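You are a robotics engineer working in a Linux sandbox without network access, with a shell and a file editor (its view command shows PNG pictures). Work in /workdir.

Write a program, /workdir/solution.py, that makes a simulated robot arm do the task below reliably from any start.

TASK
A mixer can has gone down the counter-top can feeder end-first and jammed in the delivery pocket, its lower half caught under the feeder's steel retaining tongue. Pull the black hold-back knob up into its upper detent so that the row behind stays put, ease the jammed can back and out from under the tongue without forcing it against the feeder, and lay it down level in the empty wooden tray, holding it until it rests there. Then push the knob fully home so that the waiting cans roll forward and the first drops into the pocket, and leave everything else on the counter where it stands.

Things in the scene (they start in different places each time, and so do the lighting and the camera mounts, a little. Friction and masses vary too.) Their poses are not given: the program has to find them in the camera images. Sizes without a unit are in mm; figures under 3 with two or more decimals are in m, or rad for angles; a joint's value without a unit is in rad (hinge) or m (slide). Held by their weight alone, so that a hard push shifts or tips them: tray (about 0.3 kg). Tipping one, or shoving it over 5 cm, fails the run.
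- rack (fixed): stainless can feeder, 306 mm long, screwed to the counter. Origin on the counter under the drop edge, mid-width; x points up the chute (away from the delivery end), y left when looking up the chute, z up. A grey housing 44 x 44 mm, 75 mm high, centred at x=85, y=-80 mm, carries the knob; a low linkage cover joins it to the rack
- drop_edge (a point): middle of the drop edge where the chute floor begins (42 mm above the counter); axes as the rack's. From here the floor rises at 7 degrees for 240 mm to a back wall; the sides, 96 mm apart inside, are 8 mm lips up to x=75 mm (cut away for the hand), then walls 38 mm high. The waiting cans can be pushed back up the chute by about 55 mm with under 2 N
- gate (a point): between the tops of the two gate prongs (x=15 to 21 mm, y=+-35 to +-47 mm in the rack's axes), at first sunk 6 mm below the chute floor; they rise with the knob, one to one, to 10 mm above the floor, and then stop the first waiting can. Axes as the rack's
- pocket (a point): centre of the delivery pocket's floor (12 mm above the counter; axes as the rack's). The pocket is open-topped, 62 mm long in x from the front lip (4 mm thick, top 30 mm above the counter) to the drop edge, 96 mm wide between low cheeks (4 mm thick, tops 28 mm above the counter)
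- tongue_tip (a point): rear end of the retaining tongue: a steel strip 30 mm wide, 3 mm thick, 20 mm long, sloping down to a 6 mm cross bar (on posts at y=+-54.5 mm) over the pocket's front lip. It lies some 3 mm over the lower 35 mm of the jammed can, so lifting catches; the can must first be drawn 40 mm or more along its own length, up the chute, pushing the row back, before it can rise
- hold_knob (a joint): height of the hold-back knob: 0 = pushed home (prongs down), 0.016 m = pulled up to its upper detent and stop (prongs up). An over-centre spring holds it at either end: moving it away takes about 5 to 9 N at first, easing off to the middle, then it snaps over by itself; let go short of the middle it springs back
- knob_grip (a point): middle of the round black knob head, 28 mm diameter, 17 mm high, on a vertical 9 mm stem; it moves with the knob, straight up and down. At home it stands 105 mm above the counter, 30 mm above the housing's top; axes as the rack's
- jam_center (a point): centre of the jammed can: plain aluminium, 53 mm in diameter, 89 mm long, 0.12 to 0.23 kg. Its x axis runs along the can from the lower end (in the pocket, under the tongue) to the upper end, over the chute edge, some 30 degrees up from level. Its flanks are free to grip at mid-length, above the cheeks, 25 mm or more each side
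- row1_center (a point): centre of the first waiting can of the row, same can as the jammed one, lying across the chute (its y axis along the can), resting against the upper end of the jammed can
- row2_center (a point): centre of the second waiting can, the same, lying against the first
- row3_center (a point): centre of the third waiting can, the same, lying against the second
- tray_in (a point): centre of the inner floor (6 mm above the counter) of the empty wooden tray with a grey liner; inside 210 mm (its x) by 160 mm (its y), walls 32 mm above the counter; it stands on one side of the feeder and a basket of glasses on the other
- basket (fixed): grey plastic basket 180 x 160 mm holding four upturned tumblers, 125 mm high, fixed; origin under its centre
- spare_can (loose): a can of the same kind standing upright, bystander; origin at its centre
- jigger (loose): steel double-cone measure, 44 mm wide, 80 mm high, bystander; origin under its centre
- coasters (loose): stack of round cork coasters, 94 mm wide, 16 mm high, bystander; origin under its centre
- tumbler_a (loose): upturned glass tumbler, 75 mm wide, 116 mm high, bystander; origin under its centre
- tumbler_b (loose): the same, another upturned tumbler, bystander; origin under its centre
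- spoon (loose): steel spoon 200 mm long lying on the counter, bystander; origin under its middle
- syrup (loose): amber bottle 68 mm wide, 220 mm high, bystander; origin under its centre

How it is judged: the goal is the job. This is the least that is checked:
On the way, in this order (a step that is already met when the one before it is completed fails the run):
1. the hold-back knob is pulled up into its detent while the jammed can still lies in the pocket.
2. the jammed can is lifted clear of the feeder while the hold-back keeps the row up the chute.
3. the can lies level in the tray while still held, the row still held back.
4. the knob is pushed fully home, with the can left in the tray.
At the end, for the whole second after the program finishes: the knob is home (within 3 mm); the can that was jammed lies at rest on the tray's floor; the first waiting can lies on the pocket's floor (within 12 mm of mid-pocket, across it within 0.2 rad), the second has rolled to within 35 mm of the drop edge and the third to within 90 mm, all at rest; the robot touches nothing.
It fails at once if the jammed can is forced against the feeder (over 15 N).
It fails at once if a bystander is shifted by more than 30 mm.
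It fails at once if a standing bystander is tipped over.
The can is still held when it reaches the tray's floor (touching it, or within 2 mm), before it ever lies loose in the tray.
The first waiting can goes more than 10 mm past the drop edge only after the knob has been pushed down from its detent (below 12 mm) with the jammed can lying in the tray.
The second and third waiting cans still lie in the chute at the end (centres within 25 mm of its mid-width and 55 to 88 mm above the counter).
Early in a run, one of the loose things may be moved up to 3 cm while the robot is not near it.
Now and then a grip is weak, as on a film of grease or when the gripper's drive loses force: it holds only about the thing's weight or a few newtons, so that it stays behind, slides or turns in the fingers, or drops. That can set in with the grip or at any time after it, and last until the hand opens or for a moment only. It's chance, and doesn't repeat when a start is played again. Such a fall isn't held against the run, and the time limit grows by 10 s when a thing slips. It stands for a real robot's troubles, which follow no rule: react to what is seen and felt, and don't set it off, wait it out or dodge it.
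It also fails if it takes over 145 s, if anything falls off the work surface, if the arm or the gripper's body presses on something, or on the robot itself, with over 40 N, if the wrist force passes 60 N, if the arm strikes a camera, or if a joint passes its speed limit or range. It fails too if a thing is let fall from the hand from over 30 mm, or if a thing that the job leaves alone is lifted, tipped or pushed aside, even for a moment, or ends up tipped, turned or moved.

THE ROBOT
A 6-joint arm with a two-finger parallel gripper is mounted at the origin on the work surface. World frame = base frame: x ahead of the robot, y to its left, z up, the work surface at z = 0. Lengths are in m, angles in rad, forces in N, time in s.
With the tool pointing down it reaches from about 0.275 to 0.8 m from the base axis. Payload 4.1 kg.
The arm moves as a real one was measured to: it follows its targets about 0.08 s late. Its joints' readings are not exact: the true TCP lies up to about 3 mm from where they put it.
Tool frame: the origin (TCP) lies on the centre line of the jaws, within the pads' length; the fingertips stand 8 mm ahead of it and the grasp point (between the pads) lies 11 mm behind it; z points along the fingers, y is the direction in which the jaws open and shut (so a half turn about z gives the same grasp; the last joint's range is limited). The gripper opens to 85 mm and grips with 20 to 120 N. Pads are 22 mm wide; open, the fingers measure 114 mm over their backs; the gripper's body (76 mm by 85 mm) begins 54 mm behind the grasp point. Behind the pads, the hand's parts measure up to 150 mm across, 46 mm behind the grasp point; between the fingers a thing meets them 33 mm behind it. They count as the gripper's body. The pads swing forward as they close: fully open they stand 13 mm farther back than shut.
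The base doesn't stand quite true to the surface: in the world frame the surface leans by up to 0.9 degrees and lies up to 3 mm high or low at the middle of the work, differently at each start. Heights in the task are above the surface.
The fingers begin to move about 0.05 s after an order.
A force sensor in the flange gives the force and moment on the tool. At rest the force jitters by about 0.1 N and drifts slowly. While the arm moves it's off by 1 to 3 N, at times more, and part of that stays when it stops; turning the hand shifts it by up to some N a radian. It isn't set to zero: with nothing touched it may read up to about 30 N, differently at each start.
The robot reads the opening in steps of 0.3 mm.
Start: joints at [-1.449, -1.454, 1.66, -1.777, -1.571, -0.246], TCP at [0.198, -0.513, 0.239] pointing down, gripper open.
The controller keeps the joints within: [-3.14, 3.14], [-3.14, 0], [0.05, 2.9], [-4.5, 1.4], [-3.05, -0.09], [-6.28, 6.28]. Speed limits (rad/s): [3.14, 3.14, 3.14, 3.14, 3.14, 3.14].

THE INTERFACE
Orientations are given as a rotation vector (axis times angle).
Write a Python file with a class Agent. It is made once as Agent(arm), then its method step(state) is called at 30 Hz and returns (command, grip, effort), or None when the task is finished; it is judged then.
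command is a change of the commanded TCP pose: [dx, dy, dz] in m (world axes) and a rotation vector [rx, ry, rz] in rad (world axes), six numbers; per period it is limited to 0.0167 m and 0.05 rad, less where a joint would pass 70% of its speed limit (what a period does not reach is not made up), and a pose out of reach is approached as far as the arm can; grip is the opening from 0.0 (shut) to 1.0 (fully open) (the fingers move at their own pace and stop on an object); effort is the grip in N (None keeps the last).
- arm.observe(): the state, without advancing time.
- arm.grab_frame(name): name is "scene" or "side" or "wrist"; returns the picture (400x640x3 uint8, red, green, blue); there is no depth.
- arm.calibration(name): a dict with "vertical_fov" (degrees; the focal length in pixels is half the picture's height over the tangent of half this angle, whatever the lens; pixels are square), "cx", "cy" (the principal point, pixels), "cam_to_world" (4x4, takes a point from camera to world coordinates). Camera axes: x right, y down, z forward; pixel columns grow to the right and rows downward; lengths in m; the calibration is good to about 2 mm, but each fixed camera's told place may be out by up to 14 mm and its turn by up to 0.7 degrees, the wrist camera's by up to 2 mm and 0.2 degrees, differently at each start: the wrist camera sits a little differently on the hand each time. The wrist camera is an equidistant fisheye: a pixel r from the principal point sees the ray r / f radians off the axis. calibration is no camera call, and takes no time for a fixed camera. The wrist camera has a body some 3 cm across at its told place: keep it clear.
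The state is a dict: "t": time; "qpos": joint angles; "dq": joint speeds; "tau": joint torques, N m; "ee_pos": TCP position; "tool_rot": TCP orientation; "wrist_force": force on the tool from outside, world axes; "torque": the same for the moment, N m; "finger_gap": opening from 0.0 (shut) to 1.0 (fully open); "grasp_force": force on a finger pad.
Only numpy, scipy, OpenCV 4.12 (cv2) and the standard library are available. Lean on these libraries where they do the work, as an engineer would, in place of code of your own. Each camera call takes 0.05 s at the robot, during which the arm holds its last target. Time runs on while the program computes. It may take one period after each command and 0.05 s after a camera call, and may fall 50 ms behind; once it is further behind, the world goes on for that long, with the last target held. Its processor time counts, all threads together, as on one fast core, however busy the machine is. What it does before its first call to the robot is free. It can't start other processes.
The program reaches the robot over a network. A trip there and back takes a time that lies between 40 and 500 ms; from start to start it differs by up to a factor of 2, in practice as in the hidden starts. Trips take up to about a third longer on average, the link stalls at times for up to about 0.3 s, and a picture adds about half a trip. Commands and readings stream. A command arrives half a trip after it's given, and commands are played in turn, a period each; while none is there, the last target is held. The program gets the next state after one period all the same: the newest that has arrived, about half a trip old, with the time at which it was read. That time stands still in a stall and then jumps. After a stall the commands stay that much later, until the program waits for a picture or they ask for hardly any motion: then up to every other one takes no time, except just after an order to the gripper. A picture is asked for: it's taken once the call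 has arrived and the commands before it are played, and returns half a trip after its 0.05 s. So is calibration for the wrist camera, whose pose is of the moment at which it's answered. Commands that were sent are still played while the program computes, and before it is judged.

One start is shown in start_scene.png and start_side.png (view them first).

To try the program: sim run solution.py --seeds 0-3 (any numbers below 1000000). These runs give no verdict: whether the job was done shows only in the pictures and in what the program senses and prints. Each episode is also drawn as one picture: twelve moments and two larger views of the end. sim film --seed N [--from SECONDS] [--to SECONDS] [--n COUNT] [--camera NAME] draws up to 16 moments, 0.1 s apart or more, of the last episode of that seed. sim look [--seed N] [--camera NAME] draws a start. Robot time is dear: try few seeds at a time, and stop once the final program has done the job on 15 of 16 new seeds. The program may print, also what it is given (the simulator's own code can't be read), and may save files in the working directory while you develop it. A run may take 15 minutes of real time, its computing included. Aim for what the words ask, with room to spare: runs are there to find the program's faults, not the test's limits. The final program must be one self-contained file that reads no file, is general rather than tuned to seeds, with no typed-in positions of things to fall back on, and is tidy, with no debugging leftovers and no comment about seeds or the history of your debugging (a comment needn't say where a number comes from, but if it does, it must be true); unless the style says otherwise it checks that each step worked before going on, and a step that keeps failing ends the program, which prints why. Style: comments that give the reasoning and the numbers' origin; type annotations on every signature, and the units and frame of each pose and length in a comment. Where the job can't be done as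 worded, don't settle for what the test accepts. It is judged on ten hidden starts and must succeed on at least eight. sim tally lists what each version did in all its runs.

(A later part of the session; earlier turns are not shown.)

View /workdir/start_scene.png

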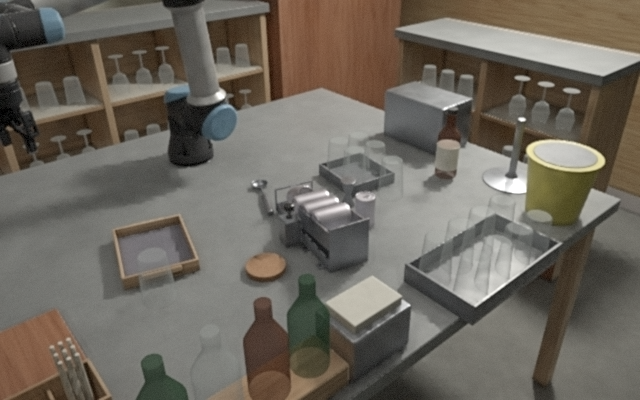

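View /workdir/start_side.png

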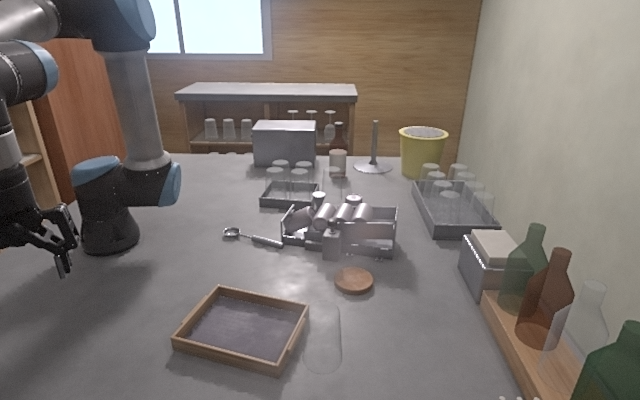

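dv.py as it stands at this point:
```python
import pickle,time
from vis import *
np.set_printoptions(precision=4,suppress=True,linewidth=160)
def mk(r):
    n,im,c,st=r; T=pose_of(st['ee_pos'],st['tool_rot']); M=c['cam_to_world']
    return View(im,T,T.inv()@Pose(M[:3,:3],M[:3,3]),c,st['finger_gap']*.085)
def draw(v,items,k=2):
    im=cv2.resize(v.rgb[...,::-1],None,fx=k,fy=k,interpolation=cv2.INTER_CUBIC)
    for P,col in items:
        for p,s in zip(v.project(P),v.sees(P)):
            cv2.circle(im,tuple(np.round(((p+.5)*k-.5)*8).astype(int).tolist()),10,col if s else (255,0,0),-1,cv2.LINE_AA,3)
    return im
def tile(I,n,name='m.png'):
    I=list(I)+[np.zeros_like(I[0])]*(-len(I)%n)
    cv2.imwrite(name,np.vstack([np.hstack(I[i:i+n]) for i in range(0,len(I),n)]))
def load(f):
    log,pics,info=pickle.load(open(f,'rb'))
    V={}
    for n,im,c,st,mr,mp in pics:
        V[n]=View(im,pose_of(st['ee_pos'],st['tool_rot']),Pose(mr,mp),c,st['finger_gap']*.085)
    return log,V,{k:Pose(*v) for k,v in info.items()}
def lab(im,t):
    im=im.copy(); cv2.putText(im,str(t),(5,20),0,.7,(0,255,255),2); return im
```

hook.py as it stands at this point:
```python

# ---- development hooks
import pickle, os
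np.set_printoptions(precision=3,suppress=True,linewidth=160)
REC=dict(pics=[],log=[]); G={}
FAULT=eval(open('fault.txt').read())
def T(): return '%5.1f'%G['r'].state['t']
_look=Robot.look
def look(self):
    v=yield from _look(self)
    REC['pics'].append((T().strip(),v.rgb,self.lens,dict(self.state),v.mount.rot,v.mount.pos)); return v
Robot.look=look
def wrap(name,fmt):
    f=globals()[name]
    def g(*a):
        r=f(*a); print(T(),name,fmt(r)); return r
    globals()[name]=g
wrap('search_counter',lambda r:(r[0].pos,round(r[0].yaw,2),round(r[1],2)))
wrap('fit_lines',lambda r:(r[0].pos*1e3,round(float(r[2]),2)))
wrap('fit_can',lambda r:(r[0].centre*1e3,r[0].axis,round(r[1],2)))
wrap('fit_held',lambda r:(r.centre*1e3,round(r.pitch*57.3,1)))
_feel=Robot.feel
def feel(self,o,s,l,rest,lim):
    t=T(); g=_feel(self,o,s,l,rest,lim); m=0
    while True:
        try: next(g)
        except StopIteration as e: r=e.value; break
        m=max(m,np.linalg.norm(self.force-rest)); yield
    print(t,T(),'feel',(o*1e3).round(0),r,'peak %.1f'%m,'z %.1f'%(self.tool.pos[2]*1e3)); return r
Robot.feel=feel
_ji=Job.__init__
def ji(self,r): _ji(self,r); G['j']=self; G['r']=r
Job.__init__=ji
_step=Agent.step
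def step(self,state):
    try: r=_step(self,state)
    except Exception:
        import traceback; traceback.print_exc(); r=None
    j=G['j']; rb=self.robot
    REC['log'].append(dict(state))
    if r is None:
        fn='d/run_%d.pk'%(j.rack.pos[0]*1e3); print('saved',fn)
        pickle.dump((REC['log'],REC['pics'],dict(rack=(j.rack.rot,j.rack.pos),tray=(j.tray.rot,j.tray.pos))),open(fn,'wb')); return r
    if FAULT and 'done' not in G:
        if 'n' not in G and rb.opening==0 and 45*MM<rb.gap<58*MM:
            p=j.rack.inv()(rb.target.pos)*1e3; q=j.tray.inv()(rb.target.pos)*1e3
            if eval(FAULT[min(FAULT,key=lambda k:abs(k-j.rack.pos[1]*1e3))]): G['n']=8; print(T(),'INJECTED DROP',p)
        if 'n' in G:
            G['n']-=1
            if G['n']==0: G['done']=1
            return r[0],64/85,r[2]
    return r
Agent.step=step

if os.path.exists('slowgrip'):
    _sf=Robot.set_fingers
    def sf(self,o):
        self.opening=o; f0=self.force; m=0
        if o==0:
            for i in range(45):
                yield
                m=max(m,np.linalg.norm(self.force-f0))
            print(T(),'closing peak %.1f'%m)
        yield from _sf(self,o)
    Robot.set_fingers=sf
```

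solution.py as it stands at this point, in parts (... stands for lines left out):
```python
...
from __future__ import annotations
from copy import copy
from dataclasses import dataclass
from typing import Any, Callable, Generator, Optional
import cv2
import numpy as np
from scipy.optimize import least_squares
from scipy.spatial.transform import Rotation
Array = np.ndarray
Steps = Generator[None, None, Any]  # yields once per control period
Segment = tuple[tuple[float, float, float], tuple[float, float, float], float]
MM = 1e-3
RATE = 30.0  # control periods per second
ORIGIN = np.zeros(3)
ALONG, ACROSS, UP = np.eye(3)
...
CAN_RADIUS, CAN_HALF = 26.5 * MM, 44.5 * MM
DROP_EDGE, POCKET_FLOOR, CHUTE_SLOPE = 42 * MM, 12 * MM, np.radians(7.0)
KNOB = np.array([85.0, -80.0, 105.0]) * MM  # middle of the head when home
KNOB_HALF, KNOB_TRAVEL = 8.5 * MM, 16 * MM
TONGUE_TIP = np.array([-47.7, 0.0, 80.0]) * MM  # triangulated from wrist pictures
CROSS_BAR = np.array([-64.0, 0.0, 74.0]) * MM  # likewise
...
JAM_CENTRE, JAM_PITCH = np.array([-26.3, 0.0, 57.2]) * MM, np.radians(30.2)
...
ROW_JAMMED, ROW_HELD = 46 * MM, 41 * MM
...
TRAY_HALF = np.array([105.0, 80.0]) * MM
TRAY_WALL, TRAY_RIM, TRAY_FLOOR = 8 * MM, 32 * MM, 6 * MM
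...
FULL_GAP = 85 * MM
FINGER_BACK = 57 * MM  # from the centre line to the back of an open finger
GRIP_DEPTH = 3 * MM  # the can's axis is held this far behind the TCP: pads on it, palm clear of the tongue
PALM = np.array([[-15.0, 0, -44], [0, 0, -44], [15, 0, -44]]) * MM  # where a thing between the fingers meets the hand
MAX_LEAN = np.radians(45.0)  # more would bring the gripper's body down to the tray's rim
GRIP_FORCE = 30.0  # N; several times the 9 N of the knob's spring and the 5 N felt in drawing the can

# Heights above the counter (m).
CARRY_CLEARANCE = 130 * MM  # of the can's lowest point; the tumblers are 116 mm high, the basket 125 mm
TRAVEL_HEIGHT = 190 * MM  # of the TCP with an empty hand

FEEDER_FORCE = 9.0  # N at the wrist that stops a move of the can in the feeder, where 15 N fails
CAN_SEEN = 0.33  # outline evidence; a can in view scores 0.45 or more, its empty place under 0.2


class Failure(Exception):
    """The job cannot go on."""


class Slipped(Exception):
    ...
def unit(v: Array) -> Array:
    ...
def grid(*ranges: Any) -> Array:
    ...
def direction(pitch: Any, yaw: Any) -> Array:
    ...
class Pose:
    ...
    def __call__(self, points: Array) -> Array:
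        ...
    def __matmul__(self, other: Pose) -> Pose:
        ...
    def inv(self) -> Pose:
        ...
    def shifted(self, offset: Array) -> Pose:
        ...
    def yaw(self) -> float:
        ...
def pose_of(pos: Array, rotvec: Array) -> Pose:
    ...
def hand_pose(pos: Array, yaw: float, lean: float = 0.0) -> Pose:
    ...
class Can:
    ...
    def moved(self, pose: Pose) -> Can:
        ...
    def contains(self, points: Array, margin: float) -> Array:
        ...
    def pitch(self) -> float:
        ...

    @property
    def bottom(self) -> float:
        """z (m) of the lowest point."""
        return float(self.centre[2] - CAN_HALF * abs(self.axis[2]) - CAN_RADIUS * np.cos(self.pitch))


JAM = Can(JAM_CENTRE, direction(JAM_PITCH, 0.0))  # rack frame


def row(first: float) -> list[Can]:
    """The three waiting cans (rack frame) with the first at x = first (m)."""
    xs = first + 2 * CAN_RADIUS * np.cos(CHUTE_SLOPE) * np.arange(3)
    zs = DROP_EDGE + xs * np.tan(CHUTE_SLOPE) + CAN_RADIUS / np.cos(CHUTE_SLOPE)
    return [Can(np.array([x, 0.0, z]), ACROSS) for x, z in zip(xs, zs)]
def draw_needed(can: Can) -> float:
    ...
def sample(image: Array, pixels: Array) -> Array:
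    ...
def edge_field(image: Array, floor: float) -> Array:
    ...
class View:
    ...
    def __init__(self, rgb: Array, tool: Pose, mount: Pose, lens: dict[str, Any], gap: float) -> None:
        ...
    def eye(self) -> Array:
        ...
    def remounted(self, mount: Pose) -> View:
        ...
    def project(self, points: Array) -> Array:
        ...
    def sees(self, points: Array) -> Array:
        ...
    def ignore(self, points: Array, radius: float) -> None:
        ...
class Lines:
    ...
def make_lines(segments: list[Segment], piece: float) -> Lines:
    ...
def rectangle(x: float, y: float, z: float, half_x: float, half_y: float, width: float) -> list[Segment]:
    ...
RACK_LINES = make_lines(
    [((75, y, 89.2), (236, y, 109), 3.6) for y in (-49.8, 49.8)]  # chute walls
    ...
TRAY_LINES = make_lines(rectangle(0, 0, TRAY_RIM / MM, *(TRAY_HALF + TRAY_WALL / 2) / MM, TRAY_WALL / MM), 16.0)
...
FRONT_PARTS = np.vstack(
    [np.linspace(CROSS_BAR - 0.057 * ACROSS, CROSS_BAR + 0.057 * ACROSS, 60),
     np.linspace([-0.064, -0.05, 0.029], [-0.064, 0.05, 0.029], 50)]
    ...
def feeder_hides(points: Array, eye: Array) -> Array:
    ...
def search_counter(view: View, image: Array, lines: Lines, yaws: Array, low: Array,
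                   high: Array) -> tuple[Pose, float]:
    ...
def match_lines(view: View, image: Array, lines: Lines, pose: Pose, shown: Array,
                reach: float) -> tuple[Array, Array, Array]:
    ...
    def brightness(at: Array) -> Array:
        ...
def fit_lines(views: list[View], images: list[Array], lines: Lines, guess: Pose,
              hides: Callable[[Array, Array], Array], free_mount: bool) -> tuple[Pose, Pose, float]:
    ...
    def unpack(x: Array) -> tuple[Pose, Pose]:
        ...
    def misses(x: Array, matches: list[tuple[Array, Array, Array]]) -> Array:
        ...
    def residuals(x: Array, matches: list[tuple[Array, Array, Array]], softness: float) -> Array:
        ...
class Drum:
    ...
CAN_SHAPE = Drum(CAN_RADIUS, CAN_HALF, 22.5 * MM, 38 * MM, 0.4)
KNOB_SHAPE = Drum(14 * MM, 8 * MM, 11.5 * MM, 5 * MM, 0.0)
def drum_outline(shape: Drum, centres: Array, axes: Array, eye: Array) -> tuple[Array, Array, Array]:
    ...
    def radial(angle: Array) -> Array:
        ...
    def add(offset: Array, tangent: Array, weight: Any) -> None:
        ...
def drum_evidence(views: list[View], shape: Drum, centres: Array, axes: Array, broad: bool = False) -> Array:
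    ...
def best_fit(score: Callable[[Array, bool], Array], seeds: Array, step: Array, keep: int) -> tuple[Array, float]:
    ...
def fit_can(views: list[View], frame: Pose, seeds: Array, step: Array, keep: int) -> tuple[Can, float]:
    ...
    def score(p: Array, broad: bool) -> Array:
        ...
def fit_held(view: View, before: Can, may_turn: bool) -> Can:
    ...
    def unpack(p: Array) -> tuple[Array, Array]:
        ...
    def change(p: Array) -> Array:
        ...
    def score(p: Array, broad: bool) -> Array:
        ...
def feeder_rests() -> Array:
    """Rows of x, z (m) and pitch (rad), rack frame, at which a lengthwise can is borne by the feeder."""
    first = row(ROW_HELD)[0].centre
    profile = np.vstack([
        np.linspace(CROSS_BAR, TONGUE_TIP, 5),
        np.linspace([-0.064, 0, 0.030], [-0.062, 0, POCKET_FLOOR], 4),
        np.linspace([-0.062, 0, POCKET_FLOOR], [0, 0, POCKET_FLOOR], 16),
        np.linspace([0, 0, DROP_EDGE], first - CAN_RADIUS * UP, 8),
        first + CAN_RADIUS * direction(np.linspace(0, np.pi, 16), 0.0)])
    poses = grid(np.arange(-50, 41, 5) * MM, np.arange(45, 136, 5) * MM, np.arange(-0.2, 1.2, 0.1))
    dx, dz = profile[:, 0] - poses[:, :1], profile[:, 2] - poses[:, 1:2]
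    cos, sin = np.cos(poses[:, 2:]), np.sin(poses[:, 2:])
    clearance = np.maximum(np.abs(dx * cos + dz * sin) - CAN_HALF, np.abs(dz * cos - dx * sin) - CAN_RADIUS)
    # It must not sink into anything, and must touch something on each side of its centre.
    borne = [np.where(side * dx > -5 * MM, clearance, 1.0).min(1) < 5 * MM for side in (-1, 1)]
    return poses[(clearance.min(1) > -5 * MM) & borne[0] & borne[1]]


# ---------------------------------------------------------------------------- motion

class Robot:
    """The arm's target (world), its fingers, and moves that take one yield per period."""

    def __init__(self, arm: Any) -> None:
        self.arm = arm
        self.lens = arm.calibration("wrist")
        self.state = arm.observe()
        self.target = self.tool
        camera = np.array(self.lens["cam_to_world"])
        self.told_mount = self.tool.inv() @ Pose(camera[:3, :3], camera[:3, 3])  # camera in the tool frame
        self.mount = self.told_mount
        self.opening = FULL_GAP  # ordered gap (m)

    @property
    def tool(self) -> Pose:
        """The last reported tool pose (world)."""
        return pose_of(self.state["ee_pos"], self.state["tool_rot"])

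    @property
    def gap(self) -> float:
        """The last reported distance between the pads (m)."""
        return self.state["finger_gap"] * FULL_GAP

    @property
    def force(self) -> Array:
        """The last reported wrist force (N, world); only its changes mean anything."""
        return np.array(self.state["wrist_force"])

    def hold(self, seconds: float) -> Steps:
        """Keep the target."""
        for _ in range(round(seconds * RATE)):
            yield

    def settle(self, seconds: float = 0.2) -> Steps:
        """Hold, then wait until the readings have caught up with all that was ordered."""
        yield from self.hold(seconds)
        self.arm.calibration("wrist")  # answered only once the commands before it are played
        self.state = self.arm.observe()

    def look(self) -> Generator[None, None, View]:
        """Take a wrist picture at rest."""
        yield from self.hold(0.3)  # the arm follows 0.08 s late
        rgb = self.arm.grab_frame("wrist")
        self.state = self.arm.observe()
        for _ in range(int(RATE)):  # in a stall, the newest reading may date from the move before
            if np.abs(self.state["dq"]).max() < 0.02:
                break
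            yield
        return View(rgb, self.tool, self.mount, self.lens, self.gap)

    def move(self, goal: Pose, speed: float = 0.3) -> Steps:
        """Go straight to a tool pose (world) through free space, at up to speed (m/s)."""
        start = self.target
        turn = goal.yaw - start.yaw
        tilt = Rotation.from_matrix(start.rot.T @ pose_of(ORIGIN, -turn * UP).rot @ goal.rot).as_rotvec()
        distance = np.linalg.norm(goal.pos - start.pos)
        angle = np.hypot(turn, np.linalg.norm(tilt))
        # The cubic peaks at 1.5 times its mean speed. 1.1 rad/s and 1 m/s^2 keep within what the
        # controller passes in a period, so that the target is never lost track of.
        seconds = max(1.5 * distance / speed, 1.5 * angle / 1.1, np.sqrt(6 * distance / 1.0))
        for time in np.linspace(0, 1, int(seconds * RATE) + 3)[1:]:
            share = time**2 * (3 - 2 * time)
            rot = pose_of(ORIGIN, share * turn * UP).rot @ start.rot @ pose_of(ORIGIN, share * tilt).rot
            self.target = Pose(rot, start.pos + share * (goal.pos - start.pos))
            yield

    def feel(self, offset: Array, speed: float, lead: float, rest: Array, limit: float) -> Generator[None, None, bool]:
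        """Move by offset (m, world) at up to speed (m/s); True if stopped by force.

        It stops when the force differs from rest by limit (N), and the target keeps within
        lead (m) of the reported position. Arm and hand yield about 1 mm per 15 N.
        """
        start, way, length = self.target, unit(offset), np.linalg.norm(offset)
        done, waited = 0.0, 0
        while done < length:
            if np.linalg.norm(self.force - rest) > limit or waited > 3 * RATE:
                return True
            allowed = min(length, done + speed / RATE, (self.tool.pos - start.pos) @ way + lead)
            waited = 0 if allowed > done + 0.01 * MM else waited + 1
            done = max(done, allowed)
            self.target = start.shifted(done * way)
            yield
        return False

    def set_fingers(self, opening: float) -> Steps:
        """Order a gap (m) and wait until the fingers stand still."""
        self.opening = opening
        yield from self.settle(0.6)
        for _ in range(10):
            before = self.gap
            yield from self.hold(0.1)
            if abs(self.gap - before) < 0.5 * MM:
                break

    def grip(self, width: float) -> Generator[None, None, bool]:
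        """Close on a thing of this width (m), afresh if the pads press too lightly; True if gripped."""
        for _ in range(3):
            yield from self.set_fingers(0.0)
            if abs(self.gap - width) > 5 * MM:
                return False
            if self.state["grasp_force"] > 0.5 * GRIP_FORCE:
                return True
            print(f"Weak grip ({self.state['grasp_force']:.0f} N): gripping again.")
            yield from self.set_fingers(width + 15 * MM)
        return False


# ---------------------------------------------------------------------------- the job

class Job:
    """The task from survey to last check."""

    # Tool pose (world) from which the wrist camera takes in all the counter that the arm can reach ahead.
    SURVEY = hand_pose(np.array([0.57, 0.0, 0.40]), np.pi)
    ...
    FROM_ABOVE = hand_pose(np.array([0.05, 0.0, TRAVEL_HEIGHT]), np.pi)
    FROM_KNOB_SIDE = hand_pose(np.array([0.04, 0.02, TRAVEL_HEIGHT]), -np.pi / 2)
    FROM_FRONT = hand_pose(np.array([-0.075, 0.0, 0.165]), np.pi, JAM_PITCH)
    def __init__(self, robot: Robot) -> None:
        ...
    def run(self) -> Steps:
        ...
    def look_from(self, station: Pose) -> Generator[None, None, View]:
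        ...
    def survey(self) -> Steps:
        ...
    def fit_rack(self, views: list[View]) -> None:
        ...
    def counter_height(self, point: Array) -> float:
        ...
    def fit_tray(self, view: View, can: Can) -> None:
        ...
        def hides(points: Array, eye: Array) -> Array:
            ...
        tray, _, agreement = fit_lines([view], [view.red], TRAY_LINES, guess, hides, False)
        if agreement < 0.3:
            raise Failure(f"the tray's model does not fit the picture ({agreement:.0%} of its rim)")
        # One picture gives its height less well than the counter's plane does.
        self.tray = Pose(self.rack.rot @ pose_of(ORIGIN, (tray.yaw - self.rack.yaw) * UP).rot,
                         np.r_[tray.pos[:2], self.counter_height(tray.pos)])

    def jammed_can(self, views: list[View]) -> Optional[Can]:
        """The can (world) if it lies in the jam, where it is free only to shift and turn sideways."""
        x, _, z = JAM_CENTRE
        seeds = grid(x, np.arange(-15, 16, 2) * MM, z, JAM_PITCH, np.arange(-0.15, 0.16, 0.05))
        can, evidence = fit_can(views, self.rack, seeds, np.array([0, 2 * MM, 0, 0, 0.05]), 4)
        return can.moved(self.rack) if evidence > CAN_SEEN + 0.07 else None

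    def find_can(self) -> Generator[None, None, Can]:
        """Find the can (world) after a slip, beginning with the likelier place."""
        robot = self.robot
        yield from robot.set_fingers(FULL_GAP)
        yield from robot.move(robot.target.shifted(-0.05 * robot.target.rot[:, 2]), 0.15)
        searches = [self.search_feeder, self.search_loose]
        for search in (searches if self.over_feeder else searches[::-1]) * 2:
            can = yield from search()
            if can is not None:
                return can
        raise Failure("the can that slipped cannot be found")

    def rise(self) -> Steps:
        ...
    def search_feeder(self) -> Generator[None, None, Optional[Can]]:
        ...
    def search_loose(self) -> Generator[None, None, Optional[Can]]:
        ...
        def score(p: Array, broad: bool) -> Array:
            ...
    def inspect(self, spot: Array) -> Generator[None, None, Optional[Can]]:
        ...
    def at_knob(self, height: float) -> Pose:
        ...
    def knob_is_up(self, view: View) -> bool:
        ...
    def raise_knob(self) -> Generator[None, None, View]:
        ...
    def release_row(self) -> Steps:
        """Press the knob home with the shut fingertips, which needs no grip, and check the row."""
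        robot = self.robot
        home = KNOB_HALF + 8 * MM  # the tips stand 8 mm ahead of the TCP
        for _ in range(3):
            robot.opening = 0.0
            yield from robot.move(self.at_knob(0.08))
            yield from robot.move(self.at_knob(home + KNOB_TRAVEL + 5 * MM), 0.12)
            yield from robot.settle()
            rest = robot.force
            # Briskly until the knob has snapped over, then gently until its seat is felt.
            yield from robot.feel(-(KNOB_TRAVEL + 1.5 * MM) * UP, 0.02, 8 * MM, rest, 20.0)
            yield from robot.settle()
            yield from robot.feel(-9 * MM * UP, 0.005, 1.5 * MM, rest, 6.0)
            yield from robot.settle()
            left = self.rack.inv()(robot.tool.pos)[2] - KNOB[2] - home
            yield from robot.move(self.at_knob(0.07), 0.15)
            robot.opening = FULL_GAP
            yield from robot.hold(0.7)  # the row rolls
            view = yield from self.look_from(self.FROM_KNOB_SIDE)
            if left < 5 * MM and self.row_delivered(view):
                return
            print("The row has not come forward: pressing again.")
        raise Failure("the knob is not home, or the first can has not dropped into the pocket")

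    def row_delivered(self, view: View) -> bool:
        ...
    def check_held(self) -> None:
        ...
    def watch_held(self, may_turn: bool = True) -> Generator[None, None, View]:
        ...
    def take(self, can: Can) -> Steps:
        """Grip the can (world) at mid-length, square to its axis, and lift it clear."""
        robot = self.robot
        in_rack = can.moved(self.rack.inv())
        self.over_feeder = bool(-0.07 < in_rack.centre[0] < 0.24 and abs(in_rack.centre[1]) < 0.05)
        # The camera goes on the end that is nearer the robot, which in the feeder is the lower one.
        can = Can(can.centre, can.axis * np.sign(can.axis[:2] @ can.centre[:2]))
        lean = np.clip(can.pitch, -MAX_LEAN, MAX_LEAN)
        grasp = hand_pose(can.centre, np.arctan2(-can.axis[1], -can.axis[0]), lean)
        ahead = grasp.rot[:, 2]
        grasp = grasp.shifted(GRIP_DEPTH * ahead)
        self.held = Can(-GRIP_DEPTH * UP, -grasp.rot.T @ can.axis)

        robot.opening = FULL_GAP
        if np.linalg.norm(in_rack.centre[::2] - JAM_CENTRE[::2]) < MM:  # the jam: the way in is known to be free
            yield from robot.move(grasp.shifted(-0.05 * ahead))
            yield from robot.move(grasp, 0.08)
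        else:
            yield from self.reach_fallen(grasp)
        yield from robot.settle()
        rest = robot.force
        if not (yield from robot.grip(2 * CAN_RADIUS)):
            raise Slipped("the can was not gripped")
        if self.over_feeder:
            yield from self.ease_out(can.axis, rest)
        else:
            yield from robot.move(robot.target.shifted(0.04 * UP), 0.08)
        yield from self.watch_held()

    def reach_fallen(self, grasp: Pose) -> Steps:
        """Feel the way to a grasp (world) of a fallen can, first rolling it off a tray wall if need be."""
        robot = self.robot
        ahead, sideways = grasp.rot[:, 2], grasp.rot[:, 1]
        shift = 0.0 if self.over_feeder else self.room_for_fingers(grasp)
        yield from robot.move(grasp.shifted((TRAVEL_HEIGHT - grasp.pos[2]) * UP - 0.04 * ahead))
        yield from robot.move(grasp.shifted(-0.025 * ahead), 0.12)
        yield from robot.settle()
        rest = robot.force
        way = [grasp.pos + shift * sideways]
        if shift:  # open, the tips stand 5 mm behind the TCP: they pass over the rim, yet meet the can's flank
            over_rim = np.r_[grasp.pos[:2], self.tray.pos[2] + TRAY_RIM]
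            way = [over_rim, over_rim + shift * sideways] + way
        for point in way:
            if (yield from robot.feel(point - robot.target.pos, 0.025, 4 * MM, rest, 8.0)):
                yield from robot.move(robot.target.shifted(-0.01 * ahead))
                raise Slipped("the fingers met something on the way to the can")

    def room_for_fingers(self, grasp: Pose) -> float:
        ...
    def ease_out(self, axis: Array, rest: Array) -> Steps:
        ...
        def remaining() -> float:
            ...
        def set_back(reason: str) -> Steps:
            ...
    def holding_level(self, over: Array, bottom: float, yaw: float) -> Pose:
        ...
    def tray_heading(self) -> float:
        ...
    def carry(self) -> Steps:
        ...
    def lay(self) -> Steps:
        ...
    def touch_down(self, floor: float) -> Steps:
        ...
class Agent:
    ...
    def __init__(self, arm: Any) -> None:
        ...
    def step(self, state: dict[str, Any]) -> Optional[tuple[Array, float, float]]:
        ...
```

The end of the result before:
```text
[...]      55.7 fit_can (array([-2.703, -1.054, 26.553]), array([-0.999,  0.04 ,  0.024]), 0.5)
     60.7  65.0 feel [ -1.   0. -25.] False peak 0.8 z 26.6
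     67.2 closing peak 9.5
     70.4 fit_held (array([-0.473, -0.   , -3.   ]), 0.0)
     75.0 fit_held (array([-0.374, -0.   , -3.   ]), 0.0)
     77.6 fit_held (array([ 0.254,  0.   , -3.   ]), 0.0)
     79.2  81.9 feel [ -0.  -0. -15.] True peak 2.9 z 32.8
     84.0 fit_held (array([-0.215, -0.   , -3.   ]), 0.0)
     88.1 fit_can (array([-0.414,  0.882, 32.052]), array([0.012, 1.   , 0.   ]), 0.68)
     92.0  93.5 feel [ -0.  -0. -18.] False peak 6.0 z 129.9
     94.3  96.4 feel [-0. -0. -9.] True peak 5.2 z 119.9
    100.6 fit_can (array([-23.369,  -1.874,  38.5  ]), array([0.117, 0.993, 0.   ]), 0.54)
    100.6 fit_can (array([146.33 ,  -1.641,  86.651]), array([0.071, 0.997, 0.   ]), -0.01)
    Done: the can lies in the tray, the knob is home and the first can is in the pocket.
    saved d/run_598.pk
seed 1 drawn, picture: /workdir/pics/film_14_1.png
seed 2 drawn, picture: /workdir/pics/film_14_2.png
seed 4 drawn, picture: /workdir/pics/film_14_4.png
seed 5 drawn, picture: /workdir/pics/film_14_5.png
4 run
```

```bash
cd /workdir; sim film --seed 2 --from 38 --to 41 --n 8 --camera side; cat > sh.py <<'E'
import sys,pickle,cv2,numpy as np
from dv import tile,lab
T=[]
for a in sys.argv[1:]:
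    f,t0,t1=a.split(':'); log,pics,info=pickle.load(open('d/run_%s.pk'%f,'rb'))
    T+=[lab(cv2.resize(p[1][...,::-1],None,fx=.75,fy=.75,interpolation=cv2.INTER_AREA),f+' '+p[0]) for p in pics if float(t0)<=float(p[0])<=float(t1)]
tile(T,4)
E
python3 sh.py 561:42:80 607:42:65 598:46:71
```

View /workdir/m.png

```text
picture: /workdir/pics/part_0_2.png
```

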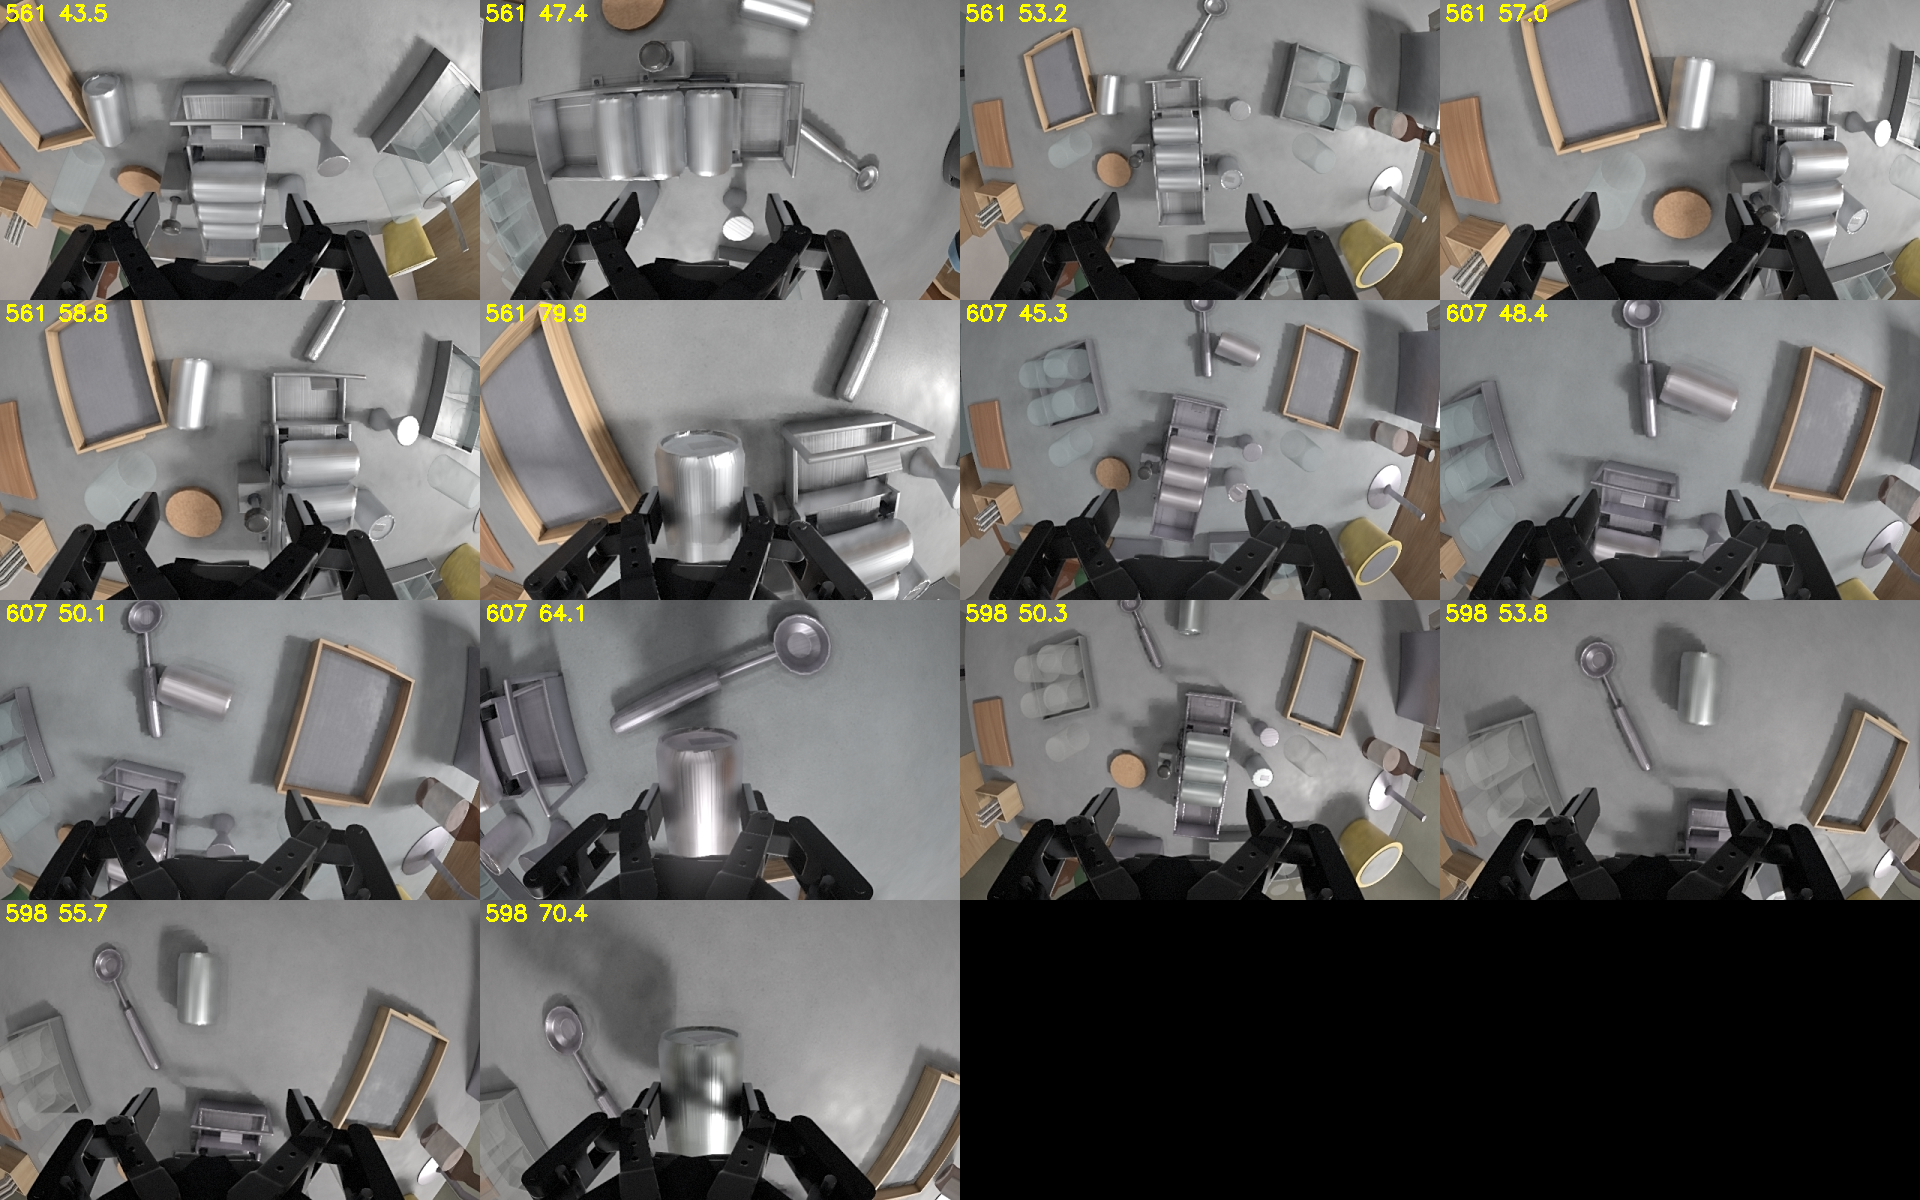

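```bash
cd /workdir; python3 - <<'E'
s=open('solution.py').read()
s=s.replace('''        for _ in range(3):
            yield from self.set_fingers(0.0)
''','''        for _ in range(3):
            # At their own pace the pads would strike it with some 15 N, so the last of the way is ordered slowly.
            self.opening = width + 10 * MM
            yield from self.hold(0.3)
            for opening in np.linspace(self.opening, width - 6 * MM, int(0.8 * RATE)):
                self.opening = opening
                yield
            yield from self.set_fingers(0.0, 0.3)
''')
s=s.replace('''    def set_fingers(self, opening: float) -> Steps:
        """Order a gap (m) and wait until the fingers stand still."""
        self.opening = opening
        yield from self.settle(0.6)''','''    def set_fingers(self, opening: float, seconds: float = 0.5) -> Steps:
        """Order a gap (m) and wait, at least these seconds, until the fingers stand still."""
        self.opening = opening
        yield from self.settle(seconds)''')
s=s.replace("np.array([0.57, 0.0, 0.40])","np.array([0.54, 0.0, 0.43])")
s=s.replace("CAN_SEEN = 0.33  # outline evidence; a can in view scores 0.45 or more, its empty place under 0.2","CAN_SEEN = 0.36  # outline evidence; in trials a can scored over 0.45, and the feeder's clutter about 0.3")
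i=s.index("    def jammed_can"); j=s.index("    def find_can")
s=s[:i]+'''    def jammed_can(self, views: list[View]) -> Optional[Can]:
        """The can (world) if it lies under the tongue, where it can only slide, and shift and turn sideways."""
        frame = self.rack @ JAM_FRAME
        seeds = grid(np.arange(0, 43, 3) * MM, np.arange(-15, 16, 2) * MM, 0, 0, np.arange(-0.15, 0.16, 0.05))
        can, evidence = fit_can(views, frame, seeds, np.array([2 * MM, 2 * MM, 0, 0, 0.05]), 6)
        if can.centre[0] < 4 * MM:  # against the lip, which fixes it better than the pictures do
            can = Can(can.centre * [0, 1, 1], can.axis)
        return can.moved(frame) if evidence > CAN_SEEN else None

'''+s[j:]
s=s.replace('''JAM = Can(JAM_CENTRE, direction(JAM_PITCH, 0.0))  # rack frame
''','''JAM_FRAME = pose_of(JAM_CENTRE, -JAM_PITCH * ACROSS)  # in the rack frame; x runs up the jammed can
JAM = Can(ORIGIN, ALONG).moved(JAM_FRAME)
''')
s=s.replace('''        if np.linalg.norm(in_rack.centre[::2] - JAM_CENTRE[::2]) < MM:  # the jam: the way in is known to be free
''','''        _, aside, above = JAM_FRAME.inv()(in_rack.centre)
        if self.over_feeder and abs(aside) < 8 * MM and abs(above) < MM:  # as jammed: the way in is known to be free
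''')
s=s.replace('''        way = [grasp.pos + shift * sideways]
''','''        way = [(grasp.pos + shift * sideways, 4 * MM)]  # points (m, world), each with its lead (m)
''').replace('''            way = [over_rim, over_rim + shift * sideways] + way
        for point in way:
            if (yield from robot.feel(point - robot.target.pos, 0.025, 4 * MM, rest, 8.0)):''','''            way = [(over_rim, 4 * MM), (over_rim + shift * sideways, 8 * MM)] + way
        for point, lead in way:
            if (yield from robot.feel(point - robot.target.pos, 0.025, lead, rest, 8.0)):''')
open('solution.py','w').write(s)
s=open('hook.py').read()
i=s.index("    if FAULT and"); j=s.index("Agent.step=step")
s=s[:i]+'''    if rb.opening>0 and rb.opening<.064 or rb.opening==0 and G.get('cl',99)<25:
        if 'f0' not in G or G.get('cl',0)>=25: G['f0']=rb.force; G['m']=0; G['cl']=0
        G['m']=max(G['m'],np.linalg.norm(rb.force-G['f0']))
        if rb.opening==0:
            G['cl']+=1
            if G['cl']==25: print(T(),'closing peak %.1f'%G['m'])
    if FAULT and 'done' not in G:
        cond,gap,n=FAULT[min(FAULT,key=lambda k:abs(k-j.rack.pos[1]*1e3))]
        if 'n' not in G and rb.opening==0 and 45*MM<rb.gap<58*MM and state['grasp_force']>15:
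            p=j.rack.inv()(rb.target.pos)*1e3; q=j.tray.inv()(rb.target.pos)*1e3
            if eval(cond): G['n']=n; print(T(),'INJECTED',gap,p)
        if 'n' in G:
            G['n']-=1
            if G['n']%20==0: print(T(),'gf',round(state['grasp_force'],1),round(rb.gap*1e3,1))
            if G['n']==0 or rb.opening>0: G['done']=1
            return r[0],gap/85,r[2]
    return r
'''+s[j:s.index("if os.path.exists('slowgrip')")]
open('hook.py','w').write(s)
E
echo '{52:("p[2]>100",64,8),-33:("p[2]>60",53.2,200),4:("np.hypot(*q[:2])<10 and q[2]<90",64,8),37:("p[2]>86",53.0,40)}' > fault.txt
cat solution.py hook.py > dev.py; sim run dev.py --seeds 1,2,4,5 | cut -c1-170 | grep -v -E "fit_lines"
```

```text
seed 1: ran (119.15 s, 6.4 s of it while the program computed)
  peaks (forces smoothed over 0.04 s; joint_speed as a share of its limit): {'wrist_N': 15.64, 'joint_speed': 0.55}
  printed:
      3.9 search_counter (array([0.587, 0.051, 0.   ]), 0.22, 0.45)
      3.9 search_counter (array([ 0.493, -0.337,  0.   ]), 0.31, 0.7)
     14.3 closing peak 2.9
     13.9  14.9 feel [ 0.  0. 16.] False peak 9.6 z 112.4
     19.7 fit_can (array([ 0.316, -0.424,  0.   ]), array([1.  , 0.01, 0.  ]), 0.45)
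     24.9 closing peak 12.3
     24.8  26.4 feel [13.  3.  7.] False peak 5.4 z 63.2
     27.4 fit_held (array([ 0.882,  0.   , -3.   ]), -0.0)
     27.4  29.9 feel [25.  6. 15.] False peak 4.6 z 77.0
     30.8 fit_held (array([ 1.695,  0.   , -3.   ]), -0.0)
     30.8  31.8 feel [ 0.  0. 12.] False peak 3.6 z 86.6
     32.0 INJECTED 64 [ 13.464   0.07  101.131]
     32.3 gf 31.7 51.6
     31.8  33.0 feel [ 0.  0. 40.] False peak 3.6 z 115.0
    34 s: the can left the fingers.
     37.8 fit_can (array([-5.576, -1.609,  0.   ]), array([1.   , 0.027, 0.   ]), 0.3)
     41.6 fit_can (array([-27.152,  -0.898,  61.542]), array([0.425, 0.001, 0.905]), 0.42)
     47.7  50.9 feel [ 17.   4. -18.] False peak 1.2 z 63.7
    Weak grip (9 N): gripping again.
     56.8 closing peak 2.6
     57.2  57.6 feel [ 6.  1. 14.] True peak 8.1 z 62.2
     58.6 fit_held (array([ 0.025, -0.   , -2.991]), 19.2)
     58.6  58.6 feel [-1. -0. -2.] True peak 0.0 z 66.1
    59 s: the can met resistance in the feeder.
     62.0 fit_can (array([ 3.489, -1.77 ,  0.   ]), array([0.999, 0.046, 0.   ]), 0.3)
     65.8 fit_can (array([-27.826,  -0.779,  60.618]), array([ 0.392, -0.012,  0.92 ]), 0.42)
     72.5  75.6 feel [ 17.   3. -18.] False peak 1.1 z 62.6
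     78.4 closing peak 3.0
     78.4  80.2 feel [ 6.  1. 14.] False peak 6.1 z 71.9
     81.2 fit_held (array([-1.436, -0.   , -3.559]), 21.3)
     81.2  85.0 feel [17.  3. 40.] False peak 4.0 z 110.4
     86.0 fit_held (array([-1.555, -0.   , -3.605]), 21.3)
     86.0  87.0 feel [ 0.  0. 12.] False peak 3.2 z 122.0
     87.0  88.2 feel [ 0.  0. 40.] False peak 3.6 z 149.1
     89.5 fit_held (array([-1.769, -0.   , -3.689]), 21.3)
     96.0 fit_held (array([-0.082, -0.   , -3.032]), 21.3)
     96.0 search_counter (array([ 0.509, -0.324,  0.   ]), 0.31, 0.38)
     98.3 fit_held (array([-1.343, -0.   , -3.523]), 21.3)
     99.6 101.3 feel [ -0.  -0. -15.] True peak 4.0 z 34.0
    103.0 fit_held (array([-1.497, -0.   , -3.583]), 21.3)
    106.8 fit_can (array([-1.002,  0.534, 33.123]), array([-0.007,  1.   ,  0.   ]), 0.73)
    109.9 111.1 feel [ -0.  -0. -18.] False peak 6.1 z 132.5
    111.8 113.8 feel [-0. -0. -9.] True peak 5.4 z 121.4
    117.5 fit_can (array([-33.574,  -0.232,  38.5  ]), array([0.07 , 0.998, 0.   ]), 0.54)
    117.5 fit_can (array([138.003,  -4.974,  86.651]), array([-0.002,  1.   ,  0.   ]), 0.09)
    Done: the can lies in the tray, the knob is home and the first can is in the pocket.
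    saved d/run_581.pk
seed 2: ran (82.7 s, 3.14 s of it while the program computed)
  peaks (forces smoothed over 0.04 s; joint_speed as a share of its limit): {'wrist_N': 16.75, 'joint_speed': 0.55}
  printed:
      4.4 search_counter (array([ 0.563, -0.033,  0.   ]), 0.04, 0.6)
      4.4 search_counter (array([ 0.478, -0.337,  0.   ]), 0.24, 0.72)
     15.1 closing peak 3.7
     14.7  16.0 feel [ 0.  0. 16.] False peak 8.3 z 111.1
     21.0 fit_can (array([ 0.318, -2.099,  0.   ]), array([ 1.   , -0.026,  0.   ]), 0.57)
     26.6 closing peak 11.1
     27.5 INJECTED 53.2 [-17.865  -2.372  60.259]
     28.1 gf 0.0 53.1
     28.7 gf 0.0 53.1
     26.6  28.8 feel [13.  0.  8.] False peak 5.4 z 61.7
     29.9 fit_held (array([12.737,  0.   , -3.   ]), -0.0)
    30 s: the can slid in the fingers.
     33.7 fit_can (array([ 2.404, -2.604,  0.   ]), array([ 0.999, -0.052,  0.   ]), 0.64)
     39.0 closing peak 5.4
     39.0  41.4 feel [13. -0.  8.] False peak 5.3 z 60.3
     42.6 fit_held (array([-4.105,  0.   , -3.   ]), -0.0)
     42.6  45.2 feel [21. -0. 12.] False peak 8.1 z 71.7
     46.4 fit_held (array([-2.481,  0.   , -3.   ]), -0.0)
     46.4  47.7 feel [ 0.  0. 12.] False peak 7.4 z 81.5
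     47.7  49.1 feel [ 0.  0. 40.] False peak 3.8 z 107.6
     50.7 fit_held (array([-4.52,  0.  , -3.  ]), -0.0)
     56.7 fit_held (array([-4.191,  0.   , -3.   ]), -0.0)
     56.7 search_counter (array([ 0.485, -0.336,  0.   ]), 0.24, 0.47)
     59.3 fit_held (array([-2.945,  0.   , -3.   ]), -0.0)
     60.9  63.1 feel [ -0.  -0. -15.] True peak 3.9 z 26.8
     65.0 fit_held (array([-7.043,  0.   , -3.   ]), -0.0)
     69.4 fit_can (array([-1.113,  1.186, 32.788]), array([0.005, 1.   , 0.   ]), 0.64)
     72.3  73.8 feel [ -0.  -0. -18.] False peak 5.1 z 130.9
     74.6  76.9 feel [-0. -0. -9.] True peak 5.8 z 120.0
     81.0 fit_can (array([-38.448,  -3.52 ,  38.5  ]), array([-0.01,  1.  ,  0.  ]), 0.49)
     81.0 fit_can (array([144.163,  -7.298,  86.651]), array([0.032, 0.999, 0.   ]), 0.05)
    Done: the can lies in the tray, the knob is home and the first can is in the pocket.
    saved d/run_561.pk
seed 4: ran (93.38 s, 5.04 s of it while the program computed)
  peaks (forces smoothed over 0.04 s; joint_speed as a share of its limit): {'wrist_N': 37.22, 'joint_speed': 0.55}
  printed:
      4.0 search_counter (array([0.608, 0.003, 0.   ]), 6.07, 0.45)
      4.0 search_counter (array([0.475, 0.32 , 0.   ]), 6.04, 0.63)
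     14.1 closing peak 7.2
     13.7  14.7 feel [ 0.  0. 16.] False peak 12.4 z 112.2
     19.6 fit_can (array([-0.063,  0.493,  0.   ]), array([1.   , 0.013, 0.   ]), 0.63)
     24.6 closing peak 8.5
     24.5  26.3 feel [13. -3.  7.] False peak 5.0 z 65.1
     27.2 fit_held (array([ 0.723,  0.   , -3.   ]), 0.0)
     27.2  29.6 feel [25. -5. 15.] False peak 4.3 z 78.7
     30.6 fit_held (array([ 0.872,  0.   , -3.   ]), 0.0)
     30.6  31.5 feel [ 0.  0. 12.] False peak 3.3 z 88.1
     31.5  32.7 feel [ 0.  0. 40.] False peak 3.1 z 117.2
     34.2 fit_held (array([-0.137, -0.   , -3.   ]), 0.0)
     39.5 fit_held (array([ 0.466,  0.   , -3.   ]), 0.0)
     39.5 search_counter (array([0.488, 0.312, 0.   ]), 6.04, 0.49)
     40.3 INJECTED 64 [-191.355  279.862   89.673]
     40.6 gf 31.5 51.6
    42 s: the can left the fingers.
     52.5 fit_can (array([-0.482, -3.134, 27.547]), array([ 0.237,  0.971, -0.037]), 0.57)
     52.5 search_counter (array([0.488, 0.31 , 0.   ]), 6.06, 0.77)
     58.3  61.5 feel [ -0.  -1. -25.] False peak 1.0 z 35.3
     64.6 closing peak 6.0
     65.9 fit_held (array([ 0.156,  0.   , -3.   ]), 0.0)
     68.4 fit_held (array([ 0.157,  0.   , -3.   ]), 0.0)
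     68.4 search_counter (array([0.488, 0.311, 0.   ]), 6.06, 0.51)
     70.7 fit_held (array([ 0.452,  0.   , -3.   ]), 0.0)
     72.1  75.8 feel [ -0.  -0. -15.] True peak 3.8 z 33.3
     77.4 fit_held (array([-0.083, -0.   , -3.   ]), 0.0)
     81.3 fit_can (array([-0.524,  0.093, 31.776]), array([-0.004,  1.   ,  0.   ]), 0.64)
     84.9  86.1 feel [ -0.  -0. -18.] False peak 5.6 z 134.1
     86.7  87.9 feel [-0. -0. -9.] True peak 5.7 z 125.3
     91.8 fit_can (array([-38.629,  -1.065,  38.5  ]), array([-0.001,  1.   ,  0.   ]), 0.49)
     91.8 fit_can (array([149.869,  -1.521,  86.651]), array([0.046, 0.999, 0.   ]), 0.05)
    Done: the can lies in the tray, the knob is home and the first can is in the pocket.
    saved d/run_607.pk
seed 5: ran (118.22 s, 3.48 s of it while the program computed)
  peaks (forces smoothed over 0.04 s; joint_speed as a share of its limit): {'wrist_N': 36.11, 'joint_speed': 0.55}
  printed:
      4.3 search_counter (array([0.599, 0.039, 0.   ]), 6.15, 0.5)
      4.3 search_counter (array([0.49 , 0.335, 0.   ]), 6.04, 0.64)
     15.0 closing peak 7.2
     14.7  15.8 feel [ 0.  0. 16.] False peak 12.8 z 109.4
     20.8 fit_can (array([0.738, 0.6  , 0.   ]), array([ 1.   , -0.028,  0.   ]), 0.58)
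     26.2 closing peak 5.3
     26.2  28.5 feel [13. -2.  7.] False peak 4.4 z 61.3
     29.6 fit_held (array([ 0.562,  0.   , -3.   ]), 0.0)
     29.6  32.7 feel [25. -4. 15.] False peak 3.6 z 74.9
     33.9 fit_held (array([ 0.7,  0. , -3. ]), 0.0)
     34.8 INJECTED 53.0 [13.379 -0.604 86.591]
     33.9  35.0 feel [ 0.  0. 12.] False peak 2.7 z 83.7
     35.4 gf 31.6 51.6
     36.1 gf 0.0 52.9
     35.0  36.4 feel [ 0.  0. 40.] False peak 2.3 z 110.3
    38 s: the can left the fingers.
     42.1 fit_can (array([-0.608, 17.579,  0.   ]), array([1.   , 0.014, 0.   ]), 0.38)
     45.6  49.8 feel [ 12.  -1. -22.] False peak 2.7 z 57.5
     53.0  53.0 feel [13. -1.  7.] True peak 0.0 z 55.0
     53.0 closing peak 33.8
     54.0 fit_held (array([ 2.671,  0.   , -3.   ]), -0.0)
    54 s: the can met resistance in the feeder.
     58.0 fit_can (array([  5.079, -16.016,   0.   ]), array([1.   , 0.021, 0.   ]), 0.42)
     61.5  63.8 feel [ 12.  -1. -22.] True peak 4.7 z 69.9
    64 s: the fingers met something on the way to the can.
     67.6 fit_can (array([0.611, 5.618, 0.   ]), array([ 1.   , -0.021,  0.   ]), 0.67)
     72.7 closing peak 4.0
     72.7  74.9 feel [13. -2.  7.] False peak 4.0 z 61.1
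     76.0 fit_held (array([ 0.775,  0.   , -3.   ]), -0.0)
     76.0  79.3 feel [25. -4. 15.] False peak 3.8 z 74.7
     80.4 fit_held (array([ 0.512,  0.   , -3.   ]), -0.0)
     80.4  81.5 feel [ 0.  0. 12.] False peak 3.0 z 83.6
     81.5  83.1 feel [ 0.  0. 40.] False peak 2.8 z 110.9
     84.7 fit_held (array([-0.307,  0.   , -3.   ]), -0.0)
     90.1 fit_held (array([ 0.784,  0.   , -3.   ]), -0.0)
     90.1 search_counter (array([0.506, 0.324, 0.   ]), 6.04, 0.47)
     92.9 fit_held (array([ 0.74,  0.  , -3.  ]), -0.0)
     94.4  97.6 feel [ -0.  -0. -14.] True peak 0.8 z 32.6
     99.8 fit_held (array([ 0.501,  0.   , -3.   ]), -0.0)
    104.0 fit_can (array([-0.526,  1.001, 33.245]), array([0.007, 1.   , 0.   ]), 0.72)
    107.8 109.4 feel [ -0.  -0. -18.] False peak 5.6 z 129.7
    110.2 112.3 feel [-0. -0. -9.] True peak 4.7 z 119.9
    116.6 fit_can (array([-24.14 ,  -1.963,  38.5  ]), array([0.086, 0.996, 0.   ]), 0.58)
    116.6 fit_can (array([145.182,  -5.451,  86.651]), array([0.075, 0.997, 0.   ]), -0.01)
    Done: the can lies in the tray, the knob is home and the first can is in the pocket.
    saved d/run_598.pk
seed 1 drawn, picture: /workdir/pics/film_18_1.png
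seed 2 drawn, picture: /workdir/pics/film_18_2.png
seed 4 drawn, picture: /workdir/pics/film_18_4.png
seed 5 drawn, picture: /workdir/pics/film_18_5.png
4 run
```

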